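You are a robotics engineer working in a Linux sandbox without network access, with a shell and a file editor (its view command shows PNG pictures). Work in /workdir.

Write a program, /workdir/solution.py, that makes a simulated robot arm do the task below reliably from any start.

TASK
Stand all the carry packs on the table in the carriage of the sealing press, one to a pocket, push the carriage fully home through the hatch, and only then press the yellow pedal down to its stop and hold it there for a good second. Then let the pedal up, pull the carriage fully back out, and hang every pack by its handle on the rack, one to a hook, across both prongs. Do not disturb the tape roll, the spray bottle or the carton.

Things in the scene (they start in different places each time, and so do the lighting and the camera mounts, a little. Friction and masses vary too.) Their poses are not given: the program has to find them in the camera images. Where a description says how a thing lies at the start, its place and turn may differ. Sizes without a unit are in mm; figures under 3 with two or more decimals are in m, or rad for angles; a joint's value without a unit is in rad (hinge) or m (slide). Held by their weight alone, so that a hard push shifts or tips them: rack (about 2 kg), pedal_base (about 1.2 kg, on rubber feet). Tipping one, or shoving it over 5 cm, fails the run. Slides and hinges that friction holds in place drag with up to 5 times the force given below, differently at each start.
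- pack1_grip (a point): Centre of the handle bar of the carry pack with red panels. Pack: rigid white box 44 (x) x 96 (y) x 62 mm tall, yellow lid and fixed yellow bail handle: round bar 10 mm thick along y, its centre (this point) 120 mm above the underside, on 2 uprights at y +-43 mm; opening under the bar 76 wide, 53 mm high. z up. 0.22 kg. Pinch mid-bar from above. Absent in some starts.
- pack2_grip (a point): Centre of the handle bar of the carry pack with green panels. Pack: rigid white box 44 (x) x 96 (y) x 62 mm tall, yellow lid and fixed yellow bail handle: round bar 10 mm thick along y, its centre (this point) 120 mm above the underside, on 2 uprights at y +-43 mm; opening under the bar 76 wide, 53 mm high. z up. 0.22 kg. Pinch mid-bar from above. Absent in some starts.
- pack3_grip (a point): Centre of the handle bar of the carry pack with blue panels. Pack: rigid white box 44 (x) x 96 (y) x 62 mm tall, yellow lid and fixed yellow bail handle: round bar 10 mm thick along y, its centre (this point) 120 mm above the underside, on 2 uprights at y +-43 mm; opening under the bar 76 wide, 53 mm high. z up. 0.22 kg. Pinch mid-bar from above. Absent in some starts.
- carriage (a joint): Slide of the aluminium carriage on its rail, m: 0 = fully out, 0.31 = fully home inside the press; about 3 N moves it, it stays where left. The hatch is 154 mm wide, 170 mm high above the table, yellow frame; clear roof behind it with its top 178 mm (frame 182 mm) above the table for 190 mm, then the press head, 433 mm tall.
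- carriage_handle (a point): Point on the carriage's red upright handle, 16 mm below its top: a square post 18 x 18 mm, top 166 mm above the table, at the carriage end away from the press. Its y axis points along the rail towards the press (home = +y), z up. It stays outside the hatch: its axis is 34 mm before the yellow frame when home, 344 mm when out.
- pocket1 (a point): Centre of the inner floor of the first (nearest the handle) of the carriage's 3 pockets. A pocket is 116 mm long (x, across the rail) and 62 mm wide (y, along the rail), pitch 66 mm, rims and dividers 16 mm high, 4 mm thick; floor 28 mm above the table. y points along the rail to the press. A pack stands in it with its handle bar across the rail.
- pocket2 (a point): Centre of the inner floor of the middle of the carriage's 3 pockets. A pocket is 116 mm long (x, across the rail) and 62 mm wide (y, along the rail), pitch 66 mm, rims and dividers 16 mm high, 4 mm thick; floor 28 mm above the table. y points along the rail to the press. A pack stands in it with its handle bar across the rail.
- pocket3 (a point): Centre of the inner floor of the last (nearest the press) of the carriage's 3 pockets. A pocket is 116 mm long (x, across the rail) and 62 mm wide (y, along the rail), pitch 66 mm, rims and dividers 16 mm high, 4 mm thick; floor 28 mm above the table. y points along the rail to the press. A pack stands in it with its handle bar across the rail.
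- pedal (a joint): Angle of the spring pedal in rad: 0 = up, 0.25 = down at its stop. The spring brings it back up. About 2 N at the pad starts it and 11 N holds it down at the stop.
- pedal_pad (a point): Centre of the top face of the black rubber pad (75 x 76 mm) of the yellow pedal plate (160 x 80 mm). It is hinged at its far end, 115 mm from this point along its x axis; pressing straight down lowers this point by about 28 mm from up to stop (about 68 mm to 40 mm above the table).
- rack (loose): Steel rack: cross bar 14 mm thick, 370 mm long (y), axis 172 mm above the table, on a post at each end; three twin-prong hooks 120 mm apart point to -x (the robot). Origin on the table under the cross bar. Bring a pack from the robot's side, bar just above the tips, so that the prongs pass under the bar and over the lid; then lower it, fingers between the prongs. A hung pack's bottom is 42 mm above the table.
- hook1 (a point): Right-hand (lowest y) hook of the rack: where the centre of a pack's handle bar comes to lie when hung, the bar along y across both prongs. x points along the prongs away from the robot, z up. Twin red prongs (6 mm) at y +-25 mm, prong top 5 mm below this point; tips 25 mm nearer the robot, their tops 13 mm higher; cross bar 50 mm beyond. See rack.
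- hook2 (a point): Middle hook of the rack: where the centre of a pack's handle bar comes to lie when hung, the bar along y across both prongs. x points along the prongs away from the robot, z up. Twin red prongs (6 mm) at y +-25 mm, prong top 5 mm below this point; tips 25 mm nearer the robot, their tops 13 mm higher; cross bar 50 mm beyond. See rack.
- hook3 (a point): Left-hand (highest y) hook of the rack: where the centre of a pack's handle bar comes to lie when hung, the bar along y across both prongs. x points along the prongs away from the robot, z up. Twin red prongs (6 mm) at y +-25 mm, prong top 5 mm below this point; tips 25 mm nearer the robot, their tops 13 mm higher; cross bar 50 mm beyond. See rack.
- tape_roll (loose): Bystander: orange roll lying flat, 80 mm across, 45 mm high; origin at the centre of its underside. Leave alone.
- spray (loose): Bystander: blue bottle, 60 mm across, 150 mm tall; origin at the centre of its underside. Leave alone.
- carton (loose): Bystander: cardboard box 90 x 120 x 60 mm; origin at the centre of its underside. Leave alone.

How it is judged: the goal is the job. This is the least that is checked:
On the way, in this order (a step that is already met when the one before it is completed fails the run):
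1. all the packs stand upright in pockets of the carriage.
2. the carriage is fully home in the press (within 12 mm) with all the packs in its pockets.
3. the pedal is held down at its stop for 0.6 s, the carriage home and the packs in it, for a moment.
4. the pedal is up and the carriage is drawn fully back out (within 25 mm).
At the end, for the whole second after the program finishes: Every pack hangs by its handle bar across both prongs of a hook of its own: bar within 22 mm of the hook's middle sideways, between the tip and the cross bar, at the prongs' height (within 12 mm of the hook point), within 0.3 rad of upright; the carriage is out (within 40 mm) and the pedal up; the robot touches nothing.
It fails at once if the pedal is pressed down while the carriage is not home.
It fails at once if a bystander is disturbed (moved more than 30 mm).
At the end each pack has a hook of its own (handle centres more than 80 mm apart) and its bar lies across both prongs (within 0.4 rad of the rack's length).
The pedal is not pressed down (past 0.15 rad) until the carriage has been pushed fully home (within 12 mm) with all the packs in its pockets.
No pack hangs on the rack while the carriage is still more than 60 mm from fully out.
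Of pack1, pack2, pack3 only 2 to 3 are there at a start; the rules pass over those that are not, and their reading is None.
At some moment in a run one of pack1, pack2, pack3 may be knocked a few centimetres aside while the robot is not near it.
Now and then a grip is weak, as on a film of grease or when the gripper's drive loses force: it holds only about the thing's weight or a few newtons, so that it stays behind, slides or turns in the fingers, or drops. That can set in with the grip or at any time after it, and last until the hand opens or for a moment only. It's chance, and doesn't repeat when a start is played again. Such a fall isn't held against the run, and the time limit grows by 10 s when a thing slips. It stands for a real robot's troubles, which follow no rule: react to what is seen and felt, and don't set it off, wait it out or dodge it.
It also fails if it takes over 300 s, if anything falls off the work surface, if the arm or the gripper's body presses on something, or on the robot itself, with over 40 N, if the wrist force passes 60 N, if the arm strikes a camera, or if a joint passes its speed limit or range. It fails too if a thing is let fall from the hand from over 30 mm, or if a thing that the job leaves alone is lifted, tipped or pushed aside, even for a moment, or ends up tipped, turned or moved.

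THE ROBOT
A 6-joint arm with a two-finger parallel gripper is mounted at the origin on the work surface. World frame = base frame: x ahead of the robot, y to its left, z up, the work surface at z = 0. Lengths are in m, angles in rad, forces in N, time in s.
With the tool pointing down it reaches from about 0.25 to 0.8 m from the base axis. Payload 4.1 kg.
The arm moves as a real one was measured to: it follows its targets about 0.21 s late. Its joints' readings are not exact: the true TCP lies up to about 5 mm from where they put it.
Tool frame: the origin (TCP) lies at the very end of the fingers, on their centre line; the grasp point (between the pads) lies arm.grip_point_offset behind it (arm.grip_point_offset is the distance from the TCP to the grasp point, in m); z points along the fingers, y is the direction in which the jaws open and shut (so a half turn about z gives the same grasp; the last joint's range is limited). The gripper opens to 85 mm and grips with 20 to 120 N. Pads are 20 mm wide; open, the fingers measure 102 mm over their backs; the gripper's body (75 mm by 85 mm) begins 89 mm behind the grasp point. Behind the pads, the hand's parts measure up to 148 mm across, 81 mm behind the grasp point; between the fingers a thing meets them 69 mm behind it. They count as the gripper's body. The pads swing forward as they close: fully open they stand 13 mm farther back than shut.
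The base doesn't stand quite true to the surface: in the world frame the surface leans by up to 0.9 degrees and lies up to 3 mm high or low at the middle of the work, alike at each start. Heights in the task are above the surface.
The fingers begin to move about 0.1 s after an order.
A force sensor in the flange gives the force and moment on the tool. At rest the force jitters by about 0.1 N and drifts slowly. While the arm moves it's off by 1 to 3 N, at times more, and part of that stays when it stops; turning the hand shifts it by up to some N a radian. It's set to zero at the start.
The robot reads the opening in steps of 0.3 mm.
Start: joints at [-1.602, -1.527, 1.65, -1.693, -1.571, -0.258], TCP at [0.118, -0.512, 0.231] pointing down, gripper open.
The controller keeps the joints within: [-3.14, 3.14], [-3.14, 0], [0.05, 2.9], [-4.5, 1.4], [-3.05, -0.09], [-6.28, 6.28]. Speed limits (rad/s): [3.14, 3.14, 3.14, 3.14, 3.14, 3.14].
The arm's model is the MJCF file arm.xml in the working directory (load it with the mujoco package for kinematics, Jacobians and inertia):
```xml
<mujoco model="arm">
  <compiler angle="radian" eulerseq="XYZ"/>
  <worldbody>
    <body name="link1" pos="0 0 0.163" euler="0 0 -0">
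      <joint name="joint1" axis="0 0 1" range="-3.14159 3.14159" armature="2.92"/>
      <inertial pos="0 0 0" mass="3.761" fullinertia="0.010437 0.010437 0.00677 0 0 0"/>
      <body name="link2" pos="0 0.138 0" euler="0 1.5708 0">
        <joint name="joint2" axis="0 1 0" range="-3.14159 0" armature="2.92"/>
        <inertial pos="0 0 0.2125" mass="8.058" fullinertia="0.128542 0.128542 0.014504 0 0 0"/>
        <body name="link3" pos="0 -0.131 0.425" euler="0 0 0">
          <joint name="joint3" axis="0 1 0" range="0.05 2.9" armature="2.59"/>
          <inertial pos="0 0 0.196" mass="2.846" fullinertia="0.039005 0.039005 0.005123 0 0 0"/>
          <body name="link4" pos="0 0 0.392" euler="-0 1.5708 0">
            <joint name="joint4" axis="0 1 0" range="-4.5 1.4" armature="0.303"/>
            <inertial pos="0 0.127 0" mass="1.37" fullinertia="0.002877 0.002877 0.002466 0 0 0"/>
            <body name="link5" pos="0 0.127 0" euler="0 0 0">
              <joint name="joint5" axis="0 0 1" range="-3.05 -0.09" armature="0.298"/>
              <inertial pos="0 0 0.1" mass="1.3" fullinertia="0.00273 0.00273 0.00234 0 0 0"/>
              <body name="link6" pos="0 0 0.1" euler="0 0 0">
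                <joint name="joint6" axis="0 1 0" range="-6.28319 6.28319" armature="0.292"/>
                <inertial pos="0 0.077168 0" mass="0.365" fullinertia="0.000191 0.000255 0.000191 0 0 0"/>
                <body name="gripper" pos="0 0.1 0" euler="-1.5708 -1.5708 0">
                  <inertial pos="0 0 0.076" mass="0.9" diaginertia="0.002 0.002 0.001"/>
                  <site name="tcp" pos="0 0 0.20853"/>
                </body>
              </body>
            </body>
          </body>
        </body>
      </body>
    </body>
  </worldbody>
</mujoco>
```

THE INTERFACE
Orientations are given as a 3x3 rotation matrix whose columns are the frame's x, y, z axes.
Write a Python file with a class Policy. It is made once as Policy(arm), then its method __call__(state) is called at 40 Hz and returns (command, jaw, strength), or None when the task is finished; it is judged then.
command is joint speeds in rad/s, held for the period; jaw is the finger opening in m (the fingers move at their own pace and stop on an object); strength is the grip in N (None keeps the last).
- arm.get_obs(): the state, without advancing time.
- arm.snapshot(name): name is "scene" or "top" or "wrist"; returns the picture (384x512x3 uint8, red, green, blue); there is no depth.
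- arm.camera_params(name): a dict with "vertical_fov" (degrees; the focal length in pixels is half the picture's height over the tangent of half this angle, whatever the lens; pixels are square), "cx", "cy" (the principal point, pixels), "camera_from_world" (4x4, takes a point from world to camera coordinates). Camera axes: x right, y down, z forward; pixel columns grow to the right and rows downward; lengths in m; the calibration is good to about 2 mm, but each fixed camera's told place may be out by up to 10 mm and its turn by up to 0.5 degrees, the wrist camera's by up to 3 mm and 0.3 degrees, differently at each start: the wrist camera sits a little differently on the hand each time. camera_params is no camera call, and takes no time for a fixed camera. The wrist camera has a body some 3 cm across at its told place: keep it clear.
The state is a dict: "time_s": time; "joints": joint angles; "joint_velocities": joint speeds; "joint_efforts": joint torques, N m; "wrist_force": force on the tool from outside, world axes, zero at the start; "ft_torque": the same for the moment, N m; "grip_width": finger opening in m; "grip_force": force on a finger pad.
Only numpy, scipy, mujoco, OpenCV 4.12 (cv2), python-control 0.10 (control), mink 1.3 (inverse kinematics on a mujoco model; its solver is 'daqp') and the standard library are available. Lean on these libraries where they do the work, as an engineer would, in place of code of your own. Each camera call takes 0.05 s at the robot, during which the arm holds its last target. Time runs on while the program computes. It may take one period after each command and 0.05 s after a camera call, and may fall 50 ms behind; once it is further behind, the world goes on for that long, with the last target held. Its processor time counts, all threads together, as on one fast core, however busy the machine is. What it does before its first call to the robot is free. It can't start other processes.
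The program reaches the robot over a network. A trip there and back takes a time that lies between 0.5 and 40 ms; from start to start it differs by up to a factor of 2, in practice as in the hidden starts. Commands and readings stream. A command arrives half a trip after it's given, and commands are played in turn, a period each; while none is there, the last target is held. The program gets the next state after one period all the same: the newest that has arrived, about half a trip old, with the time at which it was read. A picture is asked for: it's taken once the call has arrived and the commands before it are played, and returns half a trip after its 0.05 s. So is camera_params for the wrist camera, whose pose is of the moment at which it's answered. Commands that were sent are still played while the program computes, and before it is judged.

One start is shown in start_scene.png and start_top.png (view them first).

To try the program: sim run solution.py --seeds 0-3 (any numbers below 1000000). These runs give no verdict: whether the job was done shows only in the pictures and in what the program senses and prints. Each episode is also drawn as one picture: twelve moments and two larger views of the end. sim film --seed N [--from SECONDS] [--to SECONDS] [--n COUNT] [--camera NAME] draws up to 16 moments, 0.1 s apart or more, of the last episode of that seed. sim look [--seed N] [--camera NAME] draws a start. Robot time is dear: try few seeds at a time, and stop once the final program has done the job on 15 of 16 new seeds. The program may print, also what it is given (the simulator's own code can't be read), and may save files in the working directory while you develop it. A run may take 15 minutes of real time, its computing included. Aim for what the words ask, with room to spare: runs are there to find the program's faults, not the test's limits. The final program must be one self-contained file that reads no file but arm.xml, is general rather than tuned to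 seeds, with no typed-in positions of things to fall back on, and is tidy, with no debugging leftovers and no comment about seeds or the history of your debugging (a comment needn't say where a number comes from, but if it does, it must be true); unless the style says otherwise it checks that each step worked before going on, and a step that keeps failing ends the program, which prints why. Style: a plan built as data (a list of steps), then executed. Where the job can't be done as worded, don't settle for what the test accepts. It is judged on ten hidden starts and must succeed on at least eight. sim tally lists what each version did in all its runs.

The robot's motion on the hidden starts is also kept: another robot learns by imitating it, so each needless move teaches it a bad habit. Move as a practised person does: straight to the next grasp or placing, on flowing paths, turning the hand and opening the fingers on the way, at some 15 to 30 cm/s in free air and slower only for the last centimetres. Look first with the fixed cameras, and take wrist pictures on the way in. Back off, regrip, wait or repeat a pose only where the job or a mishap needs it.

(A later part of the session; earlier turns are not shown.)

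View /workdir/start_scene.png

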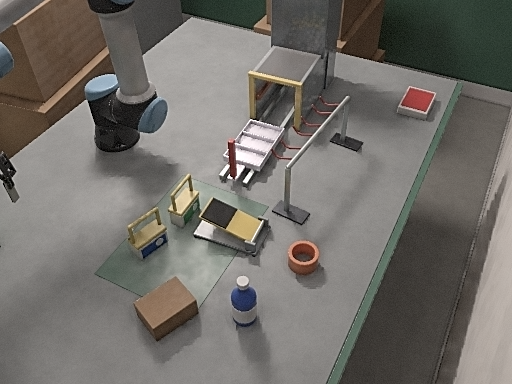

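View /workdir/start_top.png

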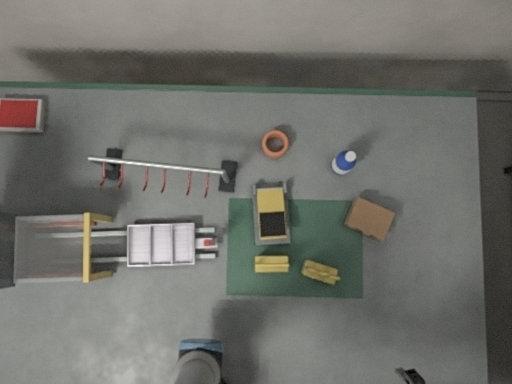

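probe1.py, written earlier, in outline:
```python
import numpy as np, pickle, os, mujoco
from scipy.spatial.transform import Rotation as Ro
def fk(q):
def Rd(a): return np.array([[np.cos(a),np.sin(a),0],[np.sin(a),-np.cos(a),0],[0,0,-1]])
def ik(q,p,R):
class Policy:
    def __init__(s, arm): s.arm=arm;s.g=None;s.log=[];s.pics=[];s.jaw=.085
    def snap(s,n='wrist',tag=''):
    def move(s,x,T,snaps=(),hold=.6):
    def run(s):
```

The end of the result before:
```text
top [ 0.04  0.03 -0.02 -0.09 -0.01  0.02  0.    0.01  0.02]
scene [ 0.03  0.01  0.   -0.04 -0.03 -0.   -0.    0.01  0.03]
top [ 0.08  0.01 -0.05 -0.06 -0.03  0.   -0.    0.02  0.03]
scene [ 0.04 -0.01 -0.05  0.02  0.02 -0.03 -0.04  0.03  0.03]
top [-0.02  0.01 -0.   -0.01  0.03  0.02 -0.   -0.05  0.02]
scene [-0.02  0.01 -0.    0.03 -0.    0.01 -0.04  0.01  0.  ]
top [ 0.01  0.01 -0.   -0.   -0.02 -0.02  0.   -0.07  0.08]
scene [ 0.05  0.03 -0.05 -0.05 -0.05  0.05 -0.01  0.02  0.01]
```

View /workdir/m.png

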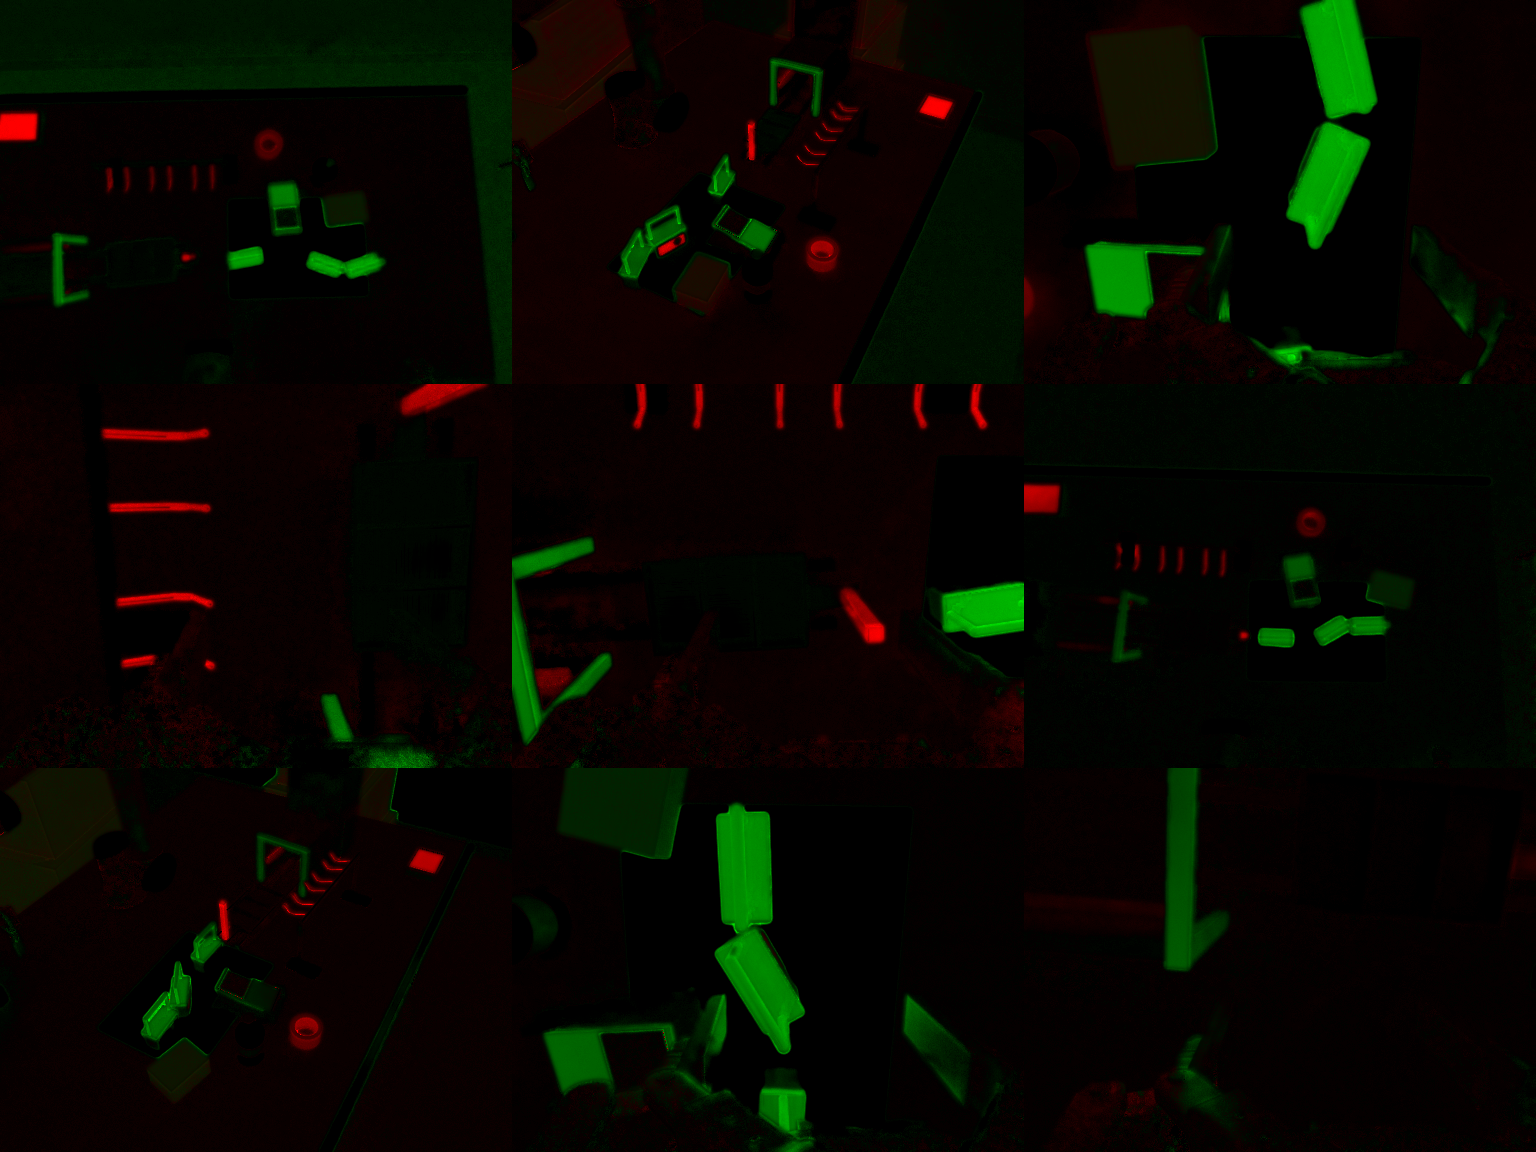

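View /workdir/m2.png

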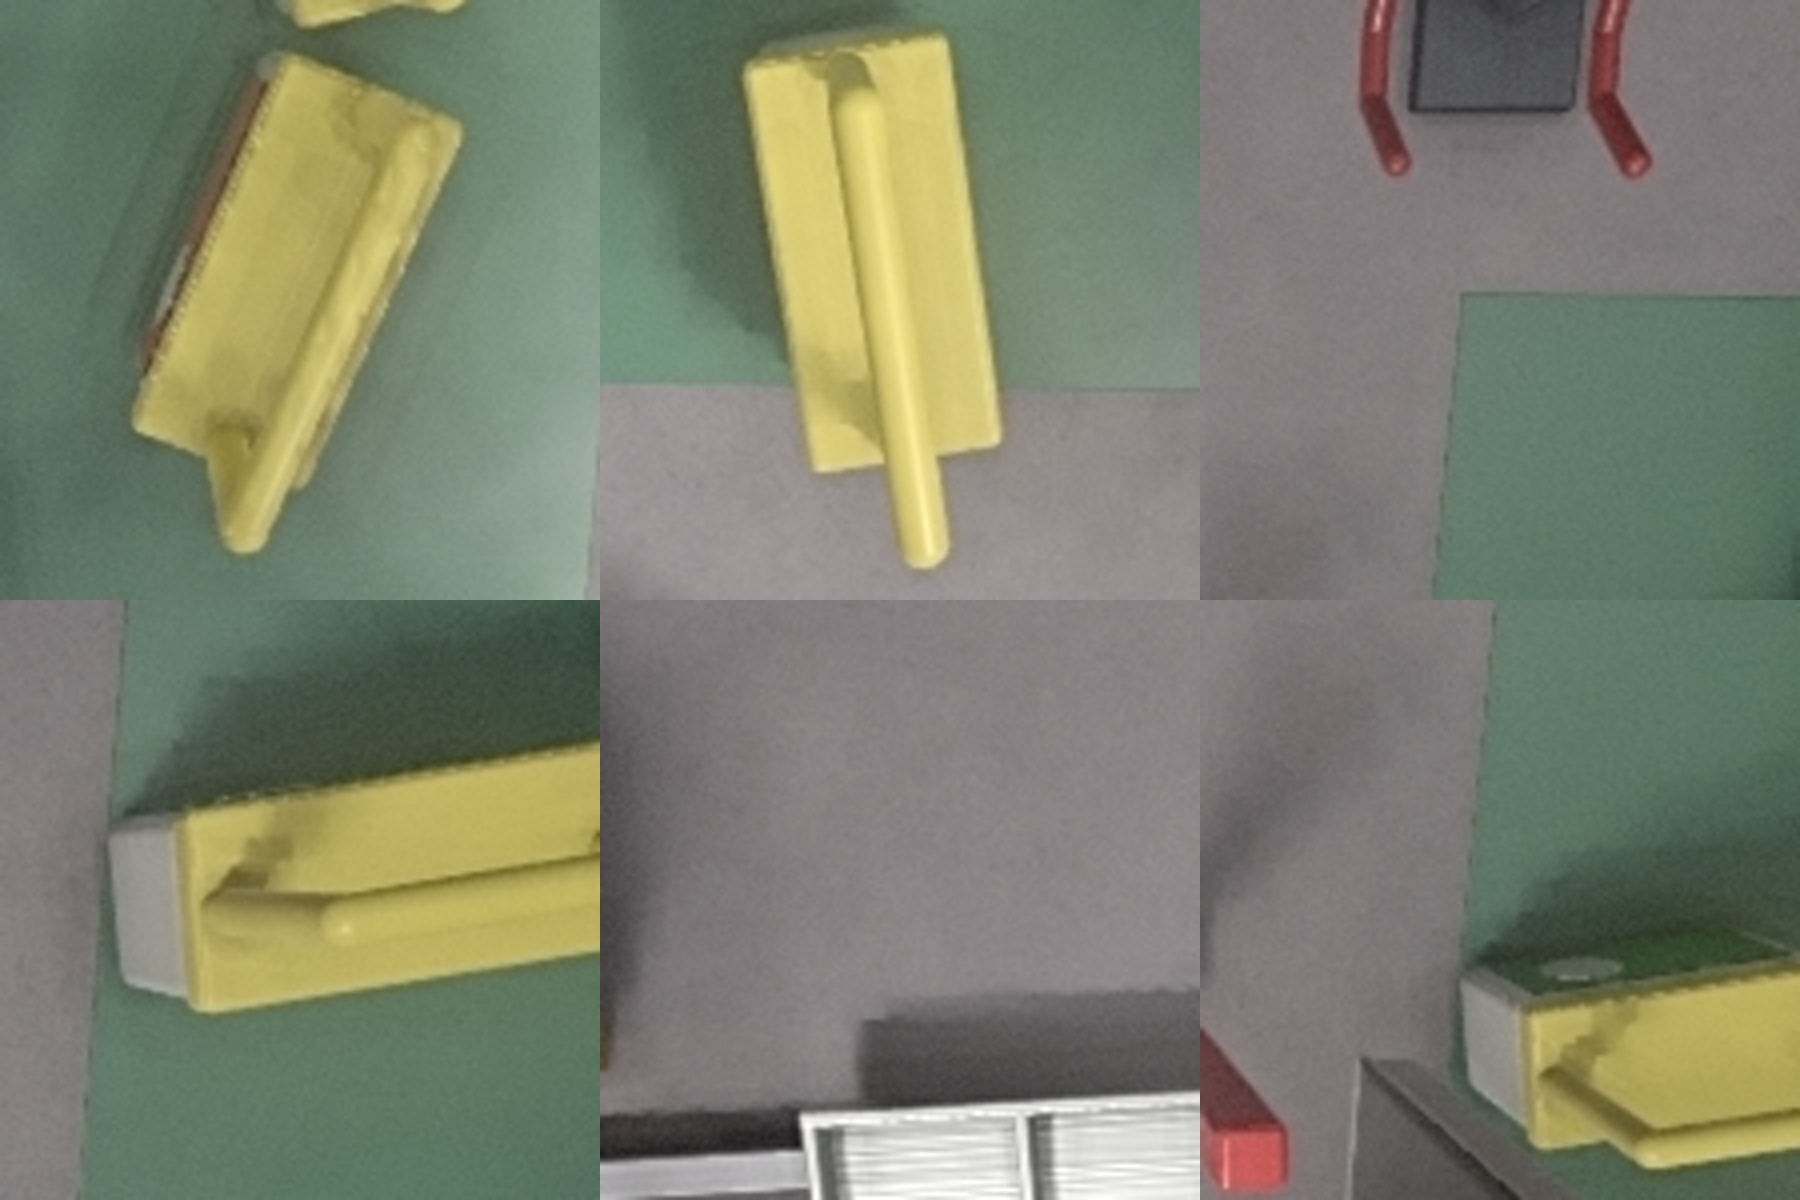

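```bash
cd /workdir; cat > cal.py <<'E'
import pickle,cv2,numpy as np
from probe1 import fk
np.set_printoptions(precision=4,suppress=True,linewidth=150)
log,pics=pickle.load(open(f'data/p1_4094.pkl','rb'))
def ray(p,uv):
    c=p['p'];f=192/np.tan(np.radians(c['vertical_fov'])/2);T=np.linalg.inv(c['camera_from_world'])
    return T[:3,3],T[:3,:3]@np.array([(uv[0]-c['cx'])/f,(uv[1]-c['cy'])/f,1])
def at(i,uv,z):
    o,d=ray(pics[i],uv);return o+d*(z-o[2])/d[2]
def tri(*a):
    A=0;b=0
    for i,uv in a:
        o,d=ray(pics[i],uv);d/=np.linalg.norm(d);P=np.eye(3)-np.outer(d,d);A=A+P;b=b+P@o
    return np.linalg.solve(A,b)
print('post',at(9,(293,99),.166),at(15,(461,199),.166),tri((9,(293,99)),(15,(461,199))))
print('tray',[at(9,u,.044) for u in((218,36),(228,170),(23,182))],[at(10,u,.044) for u in((373,37),(374,169),(166,183),(153,51))])
print('corner',tri((9,(218,36)),(10,(373,37))),tri((9,(228,170)),(10,(374,169))))
print('frame',at(11,(367,298),.182),at(11,(367,313),.182),at(11,(328,225),0),at(11,(314,225),0),at(11,(206,226),0))
print('tip',tri((12,(204,49)),(15,(205,164))),tri((12,(204,49)),(16,(268,40))),at(12,(104,49),.154),at(12,(188,52),.154),at(12,(92,49),.172))
print('pedal',[at(8,u,.068) for u in((250,97),(342,94),(344,189),(252,189),(351,94))],at(8,(172,100),.05))
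print('mat',tri((3,(394,40)),(5,(395,-1000)))*0,tri((6,(104,237)),(8,(227,296))),tri((9,(381,217)),(6,(383,242))))
E
python cal.py
```

```text
post [0.4263 0.0586 0.166 ] [0.4287 0.0566 0.166 ] [0.4262 0.058  0.1612]
tray [array([0.4819, 0.1162, 0.044 ]), array([0.3589, 0.1091, 0.044 ]), array([0.3469, 0.3103, 0.044 ])] [array([0.481, 0.116, 0.044]), array([0.3599, 0.107 , 0.044 ]), array([0.3459, 0.3101, 0.044 ]), array([0.469 , 0.3158, 0.044 ])]
corner [0.4813 0.1162 0.0447] [0.3604 0.1087 0.0497]
frame [0.3157 0.3844 0.182 ] [0.3149 0.3973 0.182 ] [0.3131 0.3849 0.    ] [0.3303 0.3849 0.    ] [0.4633 0.3862 0.    ]
tip [ 0.6502  0.0708 -0.0819] [0.5423 0.1677 0.7274] [0.6909 0.0988 0.154 ] [0.6307 0.1008 0.154 ] [0.6923 0.1009 0.172 ]
pedal [array([ 0.5767, -0.2678,  0.068 ]), array([ 0.5032, -0.2702,  0.068 ]), array([ 0.4977, -0.1923,  0.068 ]), array([ 0.5752, -0.1923,  0.068 ]), array([ 0.496 , -0.2702,  0.068 ])] [ 0.643  -0.2654  0.05  ]
mat [ 0. -0.  0.] [ 0.6038 -0.0602  0.0119] [ 0.3042 -0.0527  0.015 ]
```

```bash
cd /workdir; cat > vis.py <<'E'
import itertools
import cv2
import numpy as np
from scipy.spatial.transform import Rotation

def pose(p=(0, 0, 0), yaw=0.0, rotvec=None):
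    T = np.eye(4)
    T[:3, :3] = Rotation.from_rotvec((0, 0, yaw) if rotvec is None else rotvec).as_matrix()
    T[:3, 3] = p
    return T

def apply(T, points):
    return np.asarray(points, float) @ T[:3, :3].T + T[:3, 3]

def box(colour, xs, ys, zs):
    return colour, np.array(list(itertools.product(xs, ys, zs)), float), 0.0

def rod(colour, a, b, radius):
    return colour, np.array([a, b], float), radius

RING = np.array([(np.cos(a), np.sin(a), 0) for a in np.arange(12) * np.pi / 6])

class View:
    def __init__(self, image, params, camera, sigma, hidden=()):
        self.f = image.shape[0] / 2 / np.tan(np.radians(params["vertical_fov"]) / 2)
        self.centre = np.array([params["cx"], params["cy"]]) + PP
        self.pose, self.prior, self.sigma = camera.copy(), camera.copy(), sigma
        r, g, b = cv2.split(image.astype(np.float32))
        self.colour = {"yellow": (np.minimum(r, g) - b - .4 * abs(r - g)) / (np.maximum(r, g) + 40),
                       "red": (r - np.maximum(g, b) - .7 * abs(g - b)) / (r + 40),
                       "bright": np.log(g + 30) * .5}
        self.colour["dark"] = -self.colour["bright"]
        self.blind = np.zeros(image.shape[:2], np.uint8)
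        self.image=image

    def local(self, points):
        return (points - self.pose[:3, 3]) @ self.pose[:3, :3]

    def project(self, points):
        c = self.local(points)
        return c[..., :2] / np.maximum(c[..., 2:], 0.02) * self.f + self.centre

    def hull(self, part, T):
        _, points, radius = part
        points = apply(T, points)
        if radius:
            points = (points[:, None] + radius * RING @ self.pose[:3, :3].T).reshape(-1, 3)
        pixels = self.project(points)
        order = cv2.convexHull(pixels.astype(np.float32), returnPoints=False)[:, 0]
        return points[order], pixels[order]

    def outline(self, shape, T, step=3.0):
        hulls = [self.hull(part, T) for part in shape]
        cover = {}
        for part, (_, pixels) in zip(shape, hulls):
            mask = cover.setdefault(part[0], self.blind.copy())
            cv2.fillConvexPoly(mask, np.round(pixels * 8).astype(np.int32), 1, shift=3)
        out = {}
        for part, (points, pixels) in zip(shape, hulls):
            side = np.roll(pixels, -1, 0) - pixels
            length = np.hypot(*side.T)
            ends = np.cumsum(length)
            s = np.arange(step / 2, ends[-1], max(step, ends[-1] / 300))
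            k = np.searchsorted(ends, s)
            u = (1 - (ends[k] - s) / length[k])[:, None]
            X = points[k] * (1 - u) + np.roll(points, -1, 0)[k] * u
            normal = side[k, ::-1] * (1, -1) / length[k, None]
            at = self.project(X)
            free = np.all((at > 5) & (at < (506, 378)), axis=1)
            X, at, normal = X[free], at[free], normal[free]
            i, j = np.round(at + 2 * normal).astype(int).T
            free = cover[part[0]][j, i] == 0
            out.setdefault(part[0], []).append((X[free], at[free], normal[free]))
        return {c: [np.concatenate(a) for a in zip(*v)] for c, v in out.items()}

    def edges(self, shape, T, reach):
        found = []
        total=0
        for colour, (X, at, normal) in self.outline(shape, T).items():
            if not len(X): continue
            total+=len(X)
            t = np.arange(-reach - 1.5, reach + 1.6, 0.5)
            grid = (at[:, None] + t[:, None] * normal[:, None]).astype(np.float32)
            profile = cv2.remap(self.colour[colour], grid, None, cv2.INTER_LINEAR, borderMode=cv2.BORDER_REPLICATE)
            fall = profile[:, :-4] - profile[:, 4:]
            t = t[2:-2]
            k = 1 + np.argmax((fall * (1 - 0.5 * (t / (reach + 1)) ** 2))[:, 1:-1], axis=1)
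            a, b, c = (fall[np.arange(len(k)), k + d] for d in (-1, 0, 1))
            offset = t[k] + np.clip(0.25 * (c - a) / np.maximum(2 * b - a - c, 1e-6), -0.5, 0.5)
            good = b > 0.035
            found.append((X[good], normal[good], offset[good], np.minimum(b[good] / 0.12, 1)))
        return [np.concatenate(a) for a in zip(*found)] if found else None, total
PP=np.array([-.5,-.5])
def draw(view,items,z=2):
    im=cv2.resize(view.image[:,:,::-1],None,fx=z,fy=z,interpolation=cv2.INTER_CUBIC)
    for shape,T in items:
        for c,(X,at,n) in view.outline(shape,T).items():
            for p in np.round((at+.5)*z-.5).astype(int): im[p[1],p[0]]=(255,0,255) if c!='red' else (255,255,0)
    return im
E
cat > cal2.py <<'E'
import pickle,sys
from vis import *
import vis
from probe1 import fk
np.set_printoptions(precision=4,suppress=True,linewidth=150)
S=dict(lx=.023,ly=.049,lz0=.054,lz1=.062,pb=.025,fw=.093,fi=.077,fd=.014,tr0=.055,kx=-.013,tx=-.025,tz=.167,px1=.04,px0=-.042,pf=.115,pt=.25,pz=-.003)
def shapes(S):
    pack=[box('yellow',(-S['lx'],S['lx']),(-S['ly'],S['ly']),(S['lz0'],S['lz1'])),rod('yellow',(0,-.043,.12),(0,.043,.12),.005)]+[rod('yellow',(0,y,.062),(0,y,.12),.005) for y in(-.043,.043)]
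    fy=(.344,.344+S['fd'])
    press=[box('red',(-.009,.009),(-.009,.009),(S['pb'],.166)),box('yellow',(-S['fw'],S['fw']),fy,(.17,.182)),box('yellow',(-S['fw'],-S['fi']),fy,(0,.182)),box('yellow',(S['fi'],S['fw']),fy,(0,.182)),box('bright',(-.062,.062),(S['tr0'],S['tr0']+.202),(.04,.044))]
    rack=[]
    for y in(-.145,-.095,-.025,.025,.095,.145):
        rack+=[rod('red',(S['kx'],y,.154),(.04,y,.154),.003),rod('red',(S['kx'],y,.154),(S['tx'],y,S['tz']),.003)]
    P=pose((0,0,.068),rotvec=(0,S['pt'],0))
    pedal=[box('dark',(-.0375,.0375),(-.038,.038),(-.002,0)),box('yellow',(S['px1'],S['pf']),(-.04,.04),(S['pz']-.005,S['pz']))]
    pedal=[(c,apply(P,v),r) for c,v,r in pedal]
    return dict(pack=pack,press=press,rack=rack,pedal=pedal)
log,pics=pickle.load(open(f'data/p1_4094.pkl','rb'))
V=[View(p['im'],p['p'],np.linalg.inv(p['p']['camera_from_world']),None) for p in pics]
for v in V[2:]:
    v.blind[300:]=1
    for poly in ([(190,222),(212,222),(212,300),(130,300),(145,262),(172,262)],[(385,222),(408,222),(512,290),(512,300),(385,300)]): cv2.fillPoly(v.blind,[np.array(poly)],1)
def fit(shape,T,views,reaches=(14,10,6,4,3,2,2),free=(0,1,2,3,4,5)):
    for reach in reaches:
        H=np.diag([1e2]*3+[1e2]*3);g=np.zeros(6);R=[]
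        for v in views:
            e,n=v.edges(shape,T,reach)
            if e is None or not len(e[0]):continue
            X,nn,off,w=e;c=v.local(X)
            G=np.c_[nn,-(nn*c[:,:2]).sum(1)/c[:,2]]*v.f/c[:,2:]@v.pose[:3,:3].T
            J=np.c_[G,np.cross(X-T[:3,3],G)];w=w/(1+(off/(reach/2.5))**2)
            H+=J.T@(J*w[:,None]);g+=J.T@(w*off);R+=list(off)
        f=list(free);d=np.zeros(6);d[f]=np.linalg.solve(H[np.ix_(f,f)],g[f])
        T=T.copy();T[:3,3]+=d[:3];T[:3,:3]=Rotation.from_rotvec(d[3:]).as_matrix()@T[:3,:3]
    return T,np.array(R)
def show(T):return np.r_[T[:3,3],Rotation.from_matrix(T[:3,:3]).as_rotvec()]
if __name__=='__main__':
  sh=shapes(S)
  B=[('press',pose((.4265,.058,0),.06),[9,10,11,12,15,16]),('rack',pose((.643,.115,0),0.02),[12,15,16]),('pedal',pose((.54,-.231,0),.03),[7,8]),('pack',pose((.405,-.11,0),.15),[7,9]),('pack',pose((.395,-.345,0),-.4),[3])]
  out=[]
  for n,T,vs in B:
    T,_=fit(sh[n],T,[V[i] for i in vs],free=(0,1,5),reaches=(20,14,10,6));T,R=fit(sh[n],T,[V[i] for i in vs],free=(0,1,2,5));print(n,show(T),len(R),R.mean(),R.std());out.append((sh[n],T))
  ims=[draw(V[i],out) for i in (3,8,9,10,12,16)]
  cv2.imwrite('m.png',np.vstack([np.hstack(ims[i:i+2]) for i in (0,2,4)]))
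E
python cal2.py
```

View /workdir/m.png

```text
press [ 0.4246  0.0572 -0.0002  0.      0.      0.0657] 1504 0.04080651041728375 1.3368066935809726
rack [ 0.6422  0.1262  0.0015  0.      0.     -0.0024] 560 -0.14636571809206933 0.9969688349970682
pedal [ 0.5386 -0.2302  0.0006  0.      0.      0.06  ] 412 -0.20498789877187715 1.349087441121433
pack [ 0.4197 -0.1052  0.0022  0.      0.      0.147 ] 216 0.6953069966445953 1.4894188043768417
pack [ 0.3979 -0.3431  0.0137  0.      0.     -0.3819] 123 0.06304729068121774 0.6991271116477789
```

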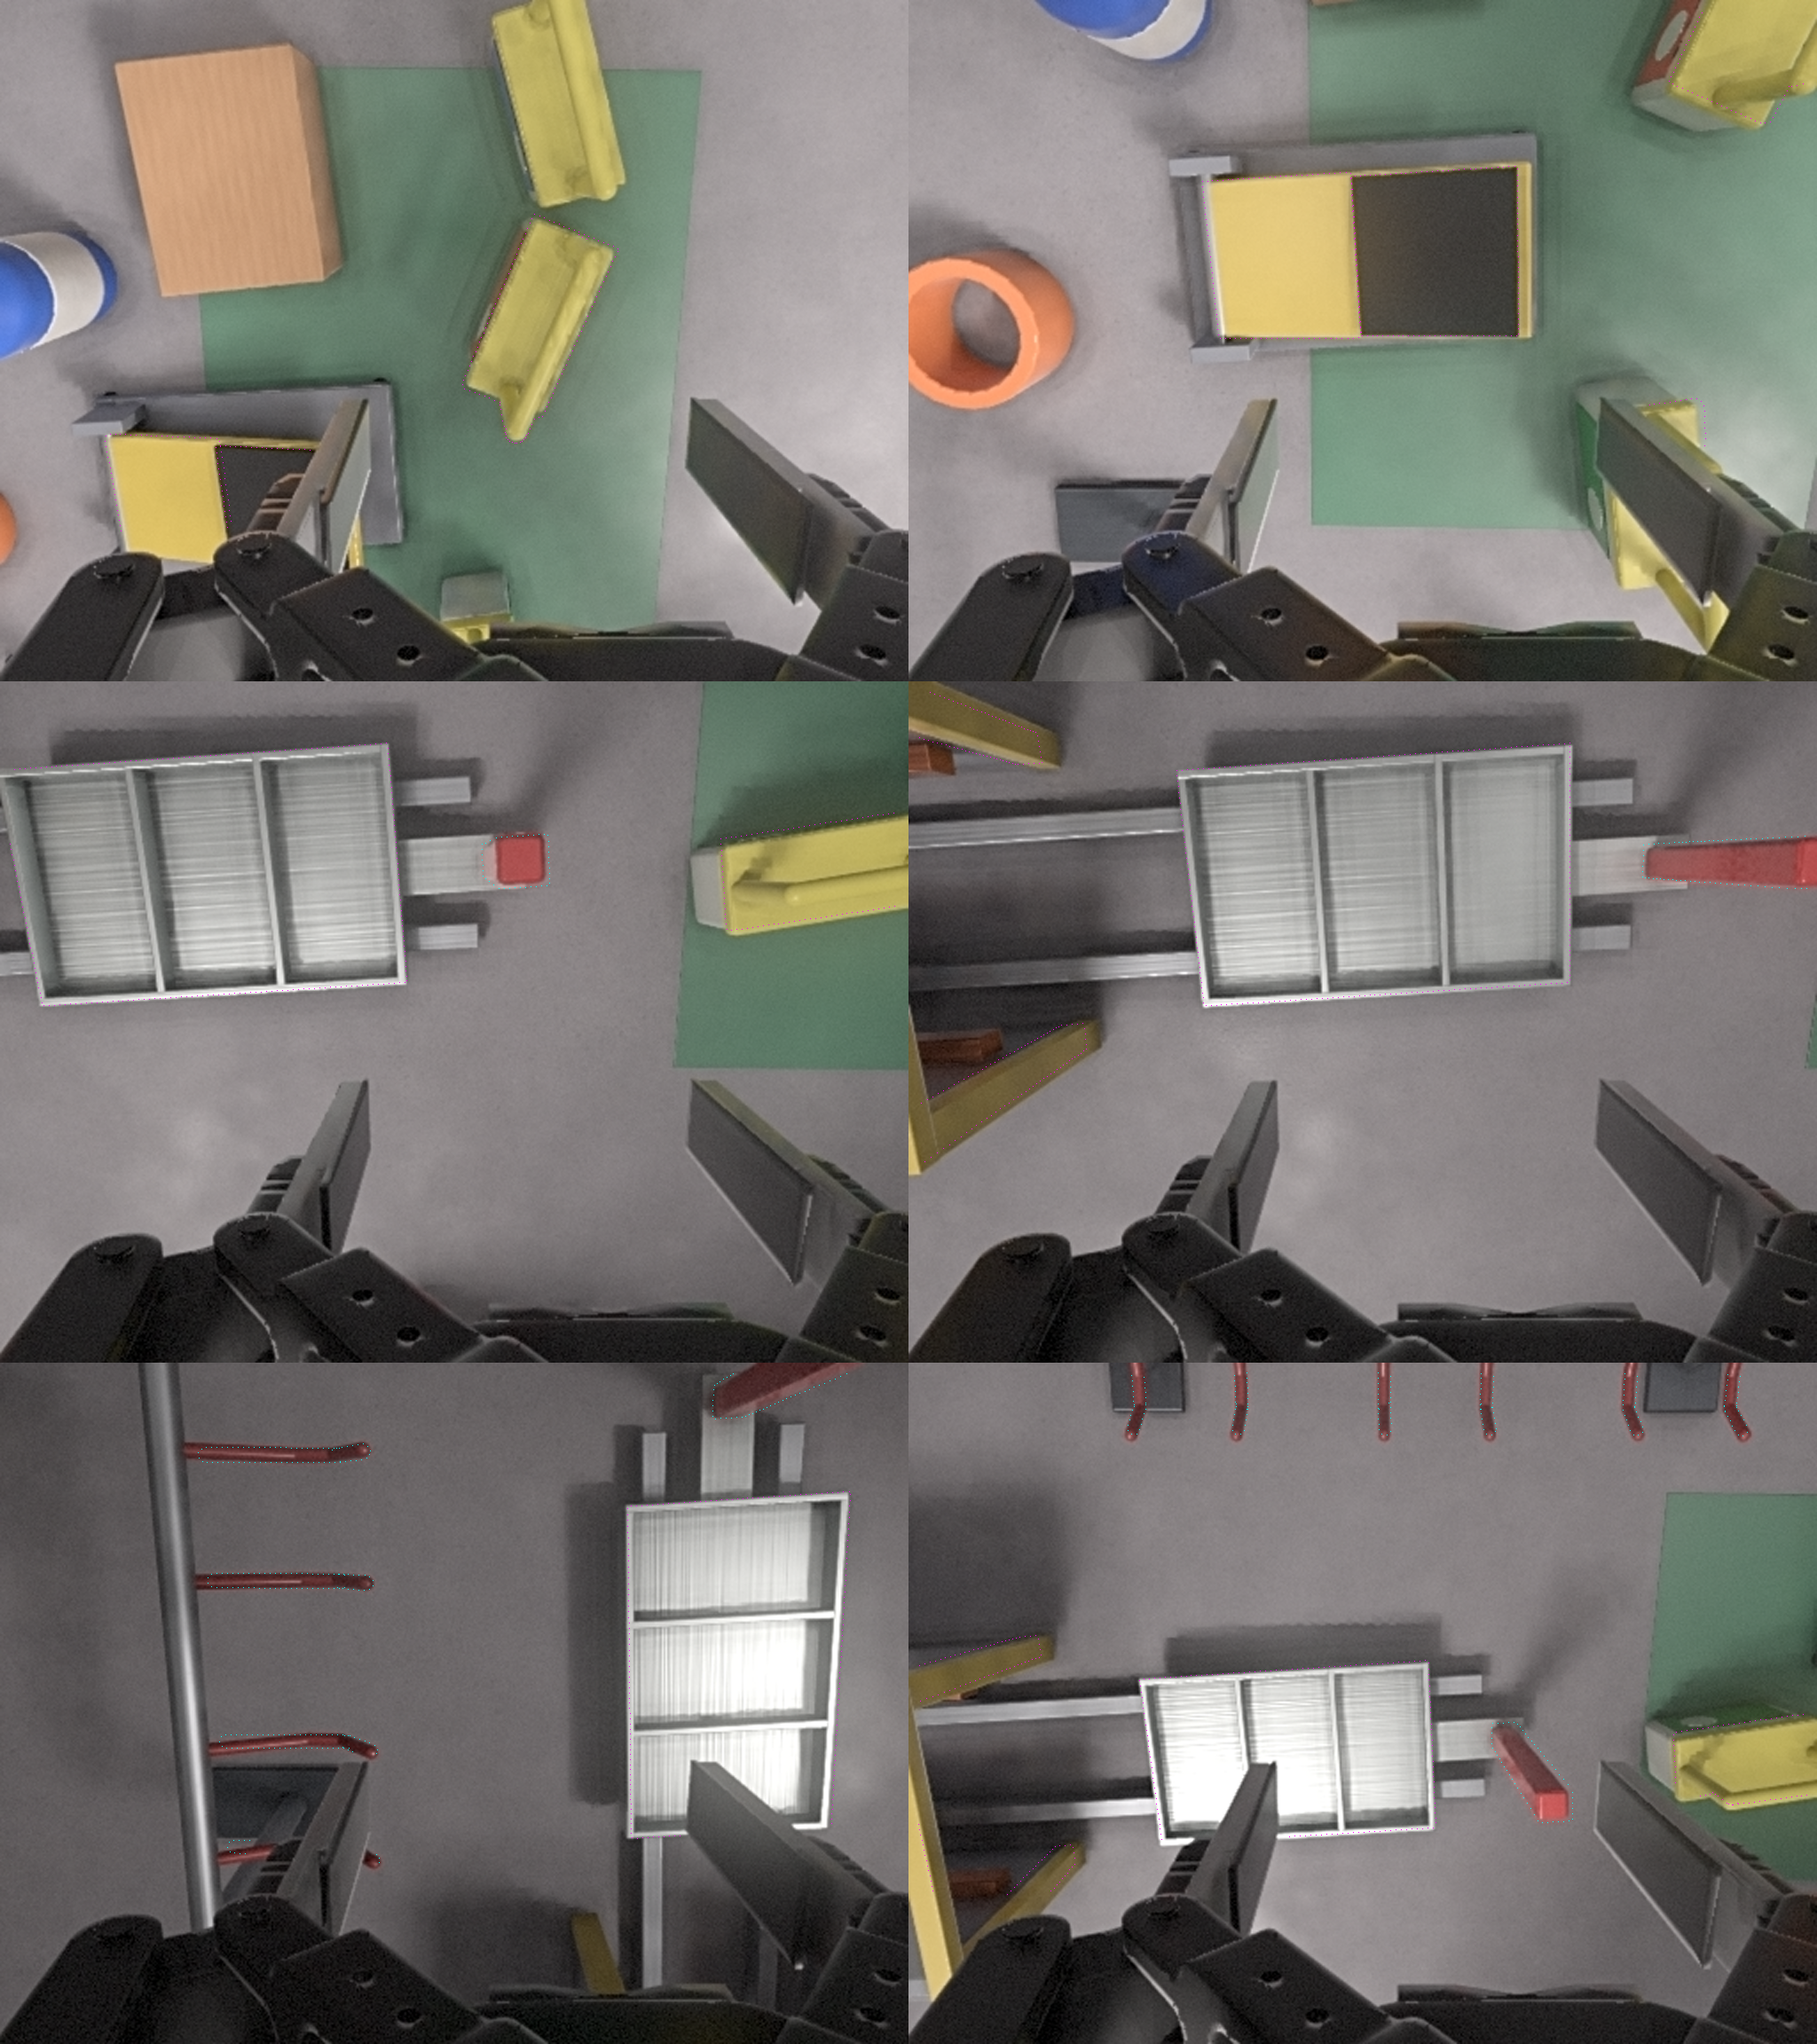

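```bash
cd /workdir; cat > cal3.py <<'E'
from cal2 import *
B={'press':[(pose((.4246,.0572,0),.0657),[9,10,11,12,15,16])],'rack':[(pose((.6422,.1262,0.0015),0),[12,15])],'pedal':[(pose((.5386,-.2302,0),.06),[7,8])],'pack':[(pose((.4197,-.1052,0.002),.147),[7,9,15,16,5,6]),(pose((.3979,-.3431,0.01),-.38),[3,4])]}
keys=dict(pack=['lx','ly','lz0'],press=['pb','fw','fi','fd','tr0'],rack=['kx','tx','tz'],pedal=['px1','pf','pt','pz'])
for n in B:
    items=[]
    for T,vs in B[n]:
        for i in vs:
            items.append([fit(shapes(S)[n],T,[V[i]],free=(0,1,2,5),reaches=(14,10,6,4,3,3))[0],i])
    def cost(S,upd=False):
        sh=shapes(S)[n];R=[]
        for it in items:
            T,r=fit(sh,it[0],[V[it[1]]],reaches=(3,3,3),free=(0,1,2,5));R+=list(r)
            if upd:it[0]=T
        return np.mean(np.log1p((np.array(R)/.7)**2))
    for step in(.002,.001,.001,.0005,.0005):
        for k in keys[n]:
            st=step*(10 if k=='pt' else 1)
            c=[cost({**S,k:S[k]+d*st}) for d in(-1,0,1)];S[k]+=(np.argmin(c)-1)*st;cost(S,True)
    print(n,cost(S),{k:round(S[k],4) for k in keys[n]})
    for T,i in items:print(i,show(T),show(fit(shapes(S)[n],T,[V[i]],reaches=(3,3,3))[0]))
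pickle.dump(S,open('S.pkl','wb'))
# timing
t=np.array([l[0]['time_s'] for l in log]);q=np.array([l[0]['joints'] for l in log])
def FK(q):
    p,R=fk(q);T=np.eye(4);T[:3,:3]=R;T[:3,3]=p;return T
M=np.linalg.inv(FK(pics[2]['o']['joints']))@V[2].pose
sh=shapes(S)
for n,T0,ref,mov in(('pedal',B['pedal'][0][0],7,(5,6)),('pack',B['pack'][0][0],7,(5,6)),('pack',B['pack'][1][0],3,(4,)),('rack',B['rack'][0][0],12,(13,14)),('press',B['press'][0][0],12,(13,14))):
  Tr,_=fit(sh[n],T0,[V[ref]],free=(0,1,5))
  for i in mov:
    p=pics[i];Tm,_=fit(sh[n],T0,[V[i]],free=(0,1,5));k=p['k']
    vel=(FK(p['o']['joints'])-FK(log[k][0]['joints']))[:3,3]/(p['o']['time_s']-p['t0'])
    print(n,i,'err',(Tm-Tr)[:3,3],'vel',vel,'dt',(Tm-Tr)[1,3]/vel[1],'told-obs',(V[i].pose-FK(p['o']['joints'])@M)[1,3]/vel[1],p['o']['time_s']-p['t0'])
E
time python cal3.py
```

```text
press 0.6066239529084968 {'pb': np.float64(0.028), 'fw': np.float64(0.096), 'fi': np.float64(0.078), 'fd': np.float64(0.0155), 'tr0': np.float64(0.0555)}
9 [0.4245 0.0565 0.0012 0.     0.     0.066 ] [ 0.4233  0.0554  0.006  -0.0225  0.0123  0.061 ]
10 [0.4234 0.0563 0.0012 0.     0.     0.0621] [ 0.4229  0.0565 -0.0003  0.0103  0.0113  0.0619]
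11 [0.4257 0.0554 0.0022 0.     0.     0.0588] [ 0.4257  0.0551  0.0033 -0.0059  0.0064  0.06  ]
12 [ 0.4252  0.0568 -0.0005  0.      0.      0.0592] [ 0.4247  0.0569 -0.0014  0.0024  0.0044  0.0584]
15 [ 0.4243  0.0606 -0.0077  0.      0.      0.0609] [ 0.4247  0.0588 -0.0021 -0.0018  0.0207  0.0626]
16 [ 0.4207  0.0559 -0.0111  0.      0.      0.0654] [ 0.4209  0.0551 -0.0086 -0.0149  0.0031  0.067 ]
rack 0.8073877466365441 {'kx': np.float64(-0.0145), 'tx': np.float64(-0.025), 'tz': np.float64(0.1675)}
12 [0.6418 0.126  0.0052 0.     0.     0.0026] [ 0.6669  0.1272  0.0051  0.0086 -0.1485  0.0006]
15 [0.6417 0.1256 0.0059 0.     0.     0.0083] [ 0.6723  0.1227  0.0045 -0.0191 -0.1784  0.0008]
pedal 0.41979567410270846 {'px1': np.float64(0.042), 'pf': np.float64(0.112), 'pt': np.float64(0.27), 'pz': np.float64(-0.003)}
7 [ 0.5375 -0.2309  0.0046  0.      0.      0.0675] [ 0.5349 -0.23    0.0097  0.0143  0.0187  0.0663]
8 [ 0.5388 -0.23    0.0011  0.      0.      0.0596] [ 0.5393 -0.2295  0.      0.0071 -0.0103  0.058 ]
pack 0.36620502305431074 {'lx': np.float64(0.0235), 'ly': np.float64(0.0485), 'lz0': np.float64(0.0535)}
7 [ 0.4214 -0.1074  0.0101  0.      0.      0.1617] [ 0.4207 -0.1076  0.0097 -0.0039  0.0102  0.1672]
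9 [ 0.4173 -0.102   0.0093  0.      0.      0.1634] [ 0.4201 -0.1041  0.0089 -0.0286 -0.0455  0.1671]
15 [ 0.4231 -0.1024  0.0105  0.      0.      0.1583] [ 0.4221 -0.1019  0.0059  0.0106 -0.0124  0.1569]
16 [ 0.4194 -0.0989  0.0128  0.      0.      0.1634] [ 0.4199 -0.1003  0.0131 -0.0183 -0.0028  0.1683]
5 [ 0.4217 -0.0961  0.01    0.      0.      0.1665] [ 0.4213 -0.0974  0.0096 -0.019   0.0105  0.1626]
6 [ 0.4213 -0.1005  0.0085  0.      0.      0.1604] [ 0.4205 -0.1011  0.0084 -0.0086  0.0112  0.168 ]
3 [ 0.3978 -0.3433  0.0133  0.      0.     -0.3814] [ 0.3979 -0.3434  0.0131 -0.0028 -0.0029 -0.3824]
4 [ 0.3977 -0.3309  0.0116  0.      0.     -0.38  ] [ 0.3974 -0.332   0.0117 -0.0132  0.001  -0.3768]
pedal 5 err [-0.0001  0.0133  0.    ] vel [ 0.0015  0.2641 -0.0225] dt 0.0503482850617619 told-obs -8.298587762994704e-06 0.058399999999999785
pedal 6 err [-0.0004  0.0069  0.    ] vel [-0.0015  0.1233 -0.0108] dt 0.05554676180641487 told-obs 0.007282523968909518 0.05830000000000002
pack 5 err [0.0005 0.0124 0.    ] vel [ 0.0015  0.2641 -0.0225] dt 0.04705280696329901 told-obs -8.298587762994704e-06 0.058399999999999785
pack 6 err [-0.      0.0069  0.    ] vel [-0.0015  0.1233 -0.0108] dt 0.0561957391548467 told-obs 0.007282523968909518 0.05830000000000002
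pack 4 err [0.0001 0.0119 0.    ] vel [ 0.0019  0.1856 -0.0152] dt 0.06428846588780905 told-obs 4.97481030580793e-07 0.06660000000000021
rack 13 err [ 0.0025 -0.0067  0.    ] vel [ 0.0014 -0.1297  0.0004] dt 0.05129848814056165 told-obs -5.599052325280203e-06 0.05829999999999913
rack 14 err [-0.0003 -0.012   0.    ] vel [ 0.0005 -0.2052 -0.    ] dt 0.058669763081533155 told-obs 0.008036491341909917 0.058400000000000674
press 13 err [ 0.     -0.0064  0.    ] vel [ 0.0014 -0.1297  0.0004] dt 0.049682322344969394 told-obs -5.599052325280203e-06 0.05829999999999913
press 14 err [ 0.0002 -0.011   0.    ] vel [ 0.0005 -0.2052 -0.    ] dt 0.053540455989791784 told-obs 0.008036491341909917 0.058400000000000674

real	0m4.032s
user	0m4.571s
sys	0m0.072s
```

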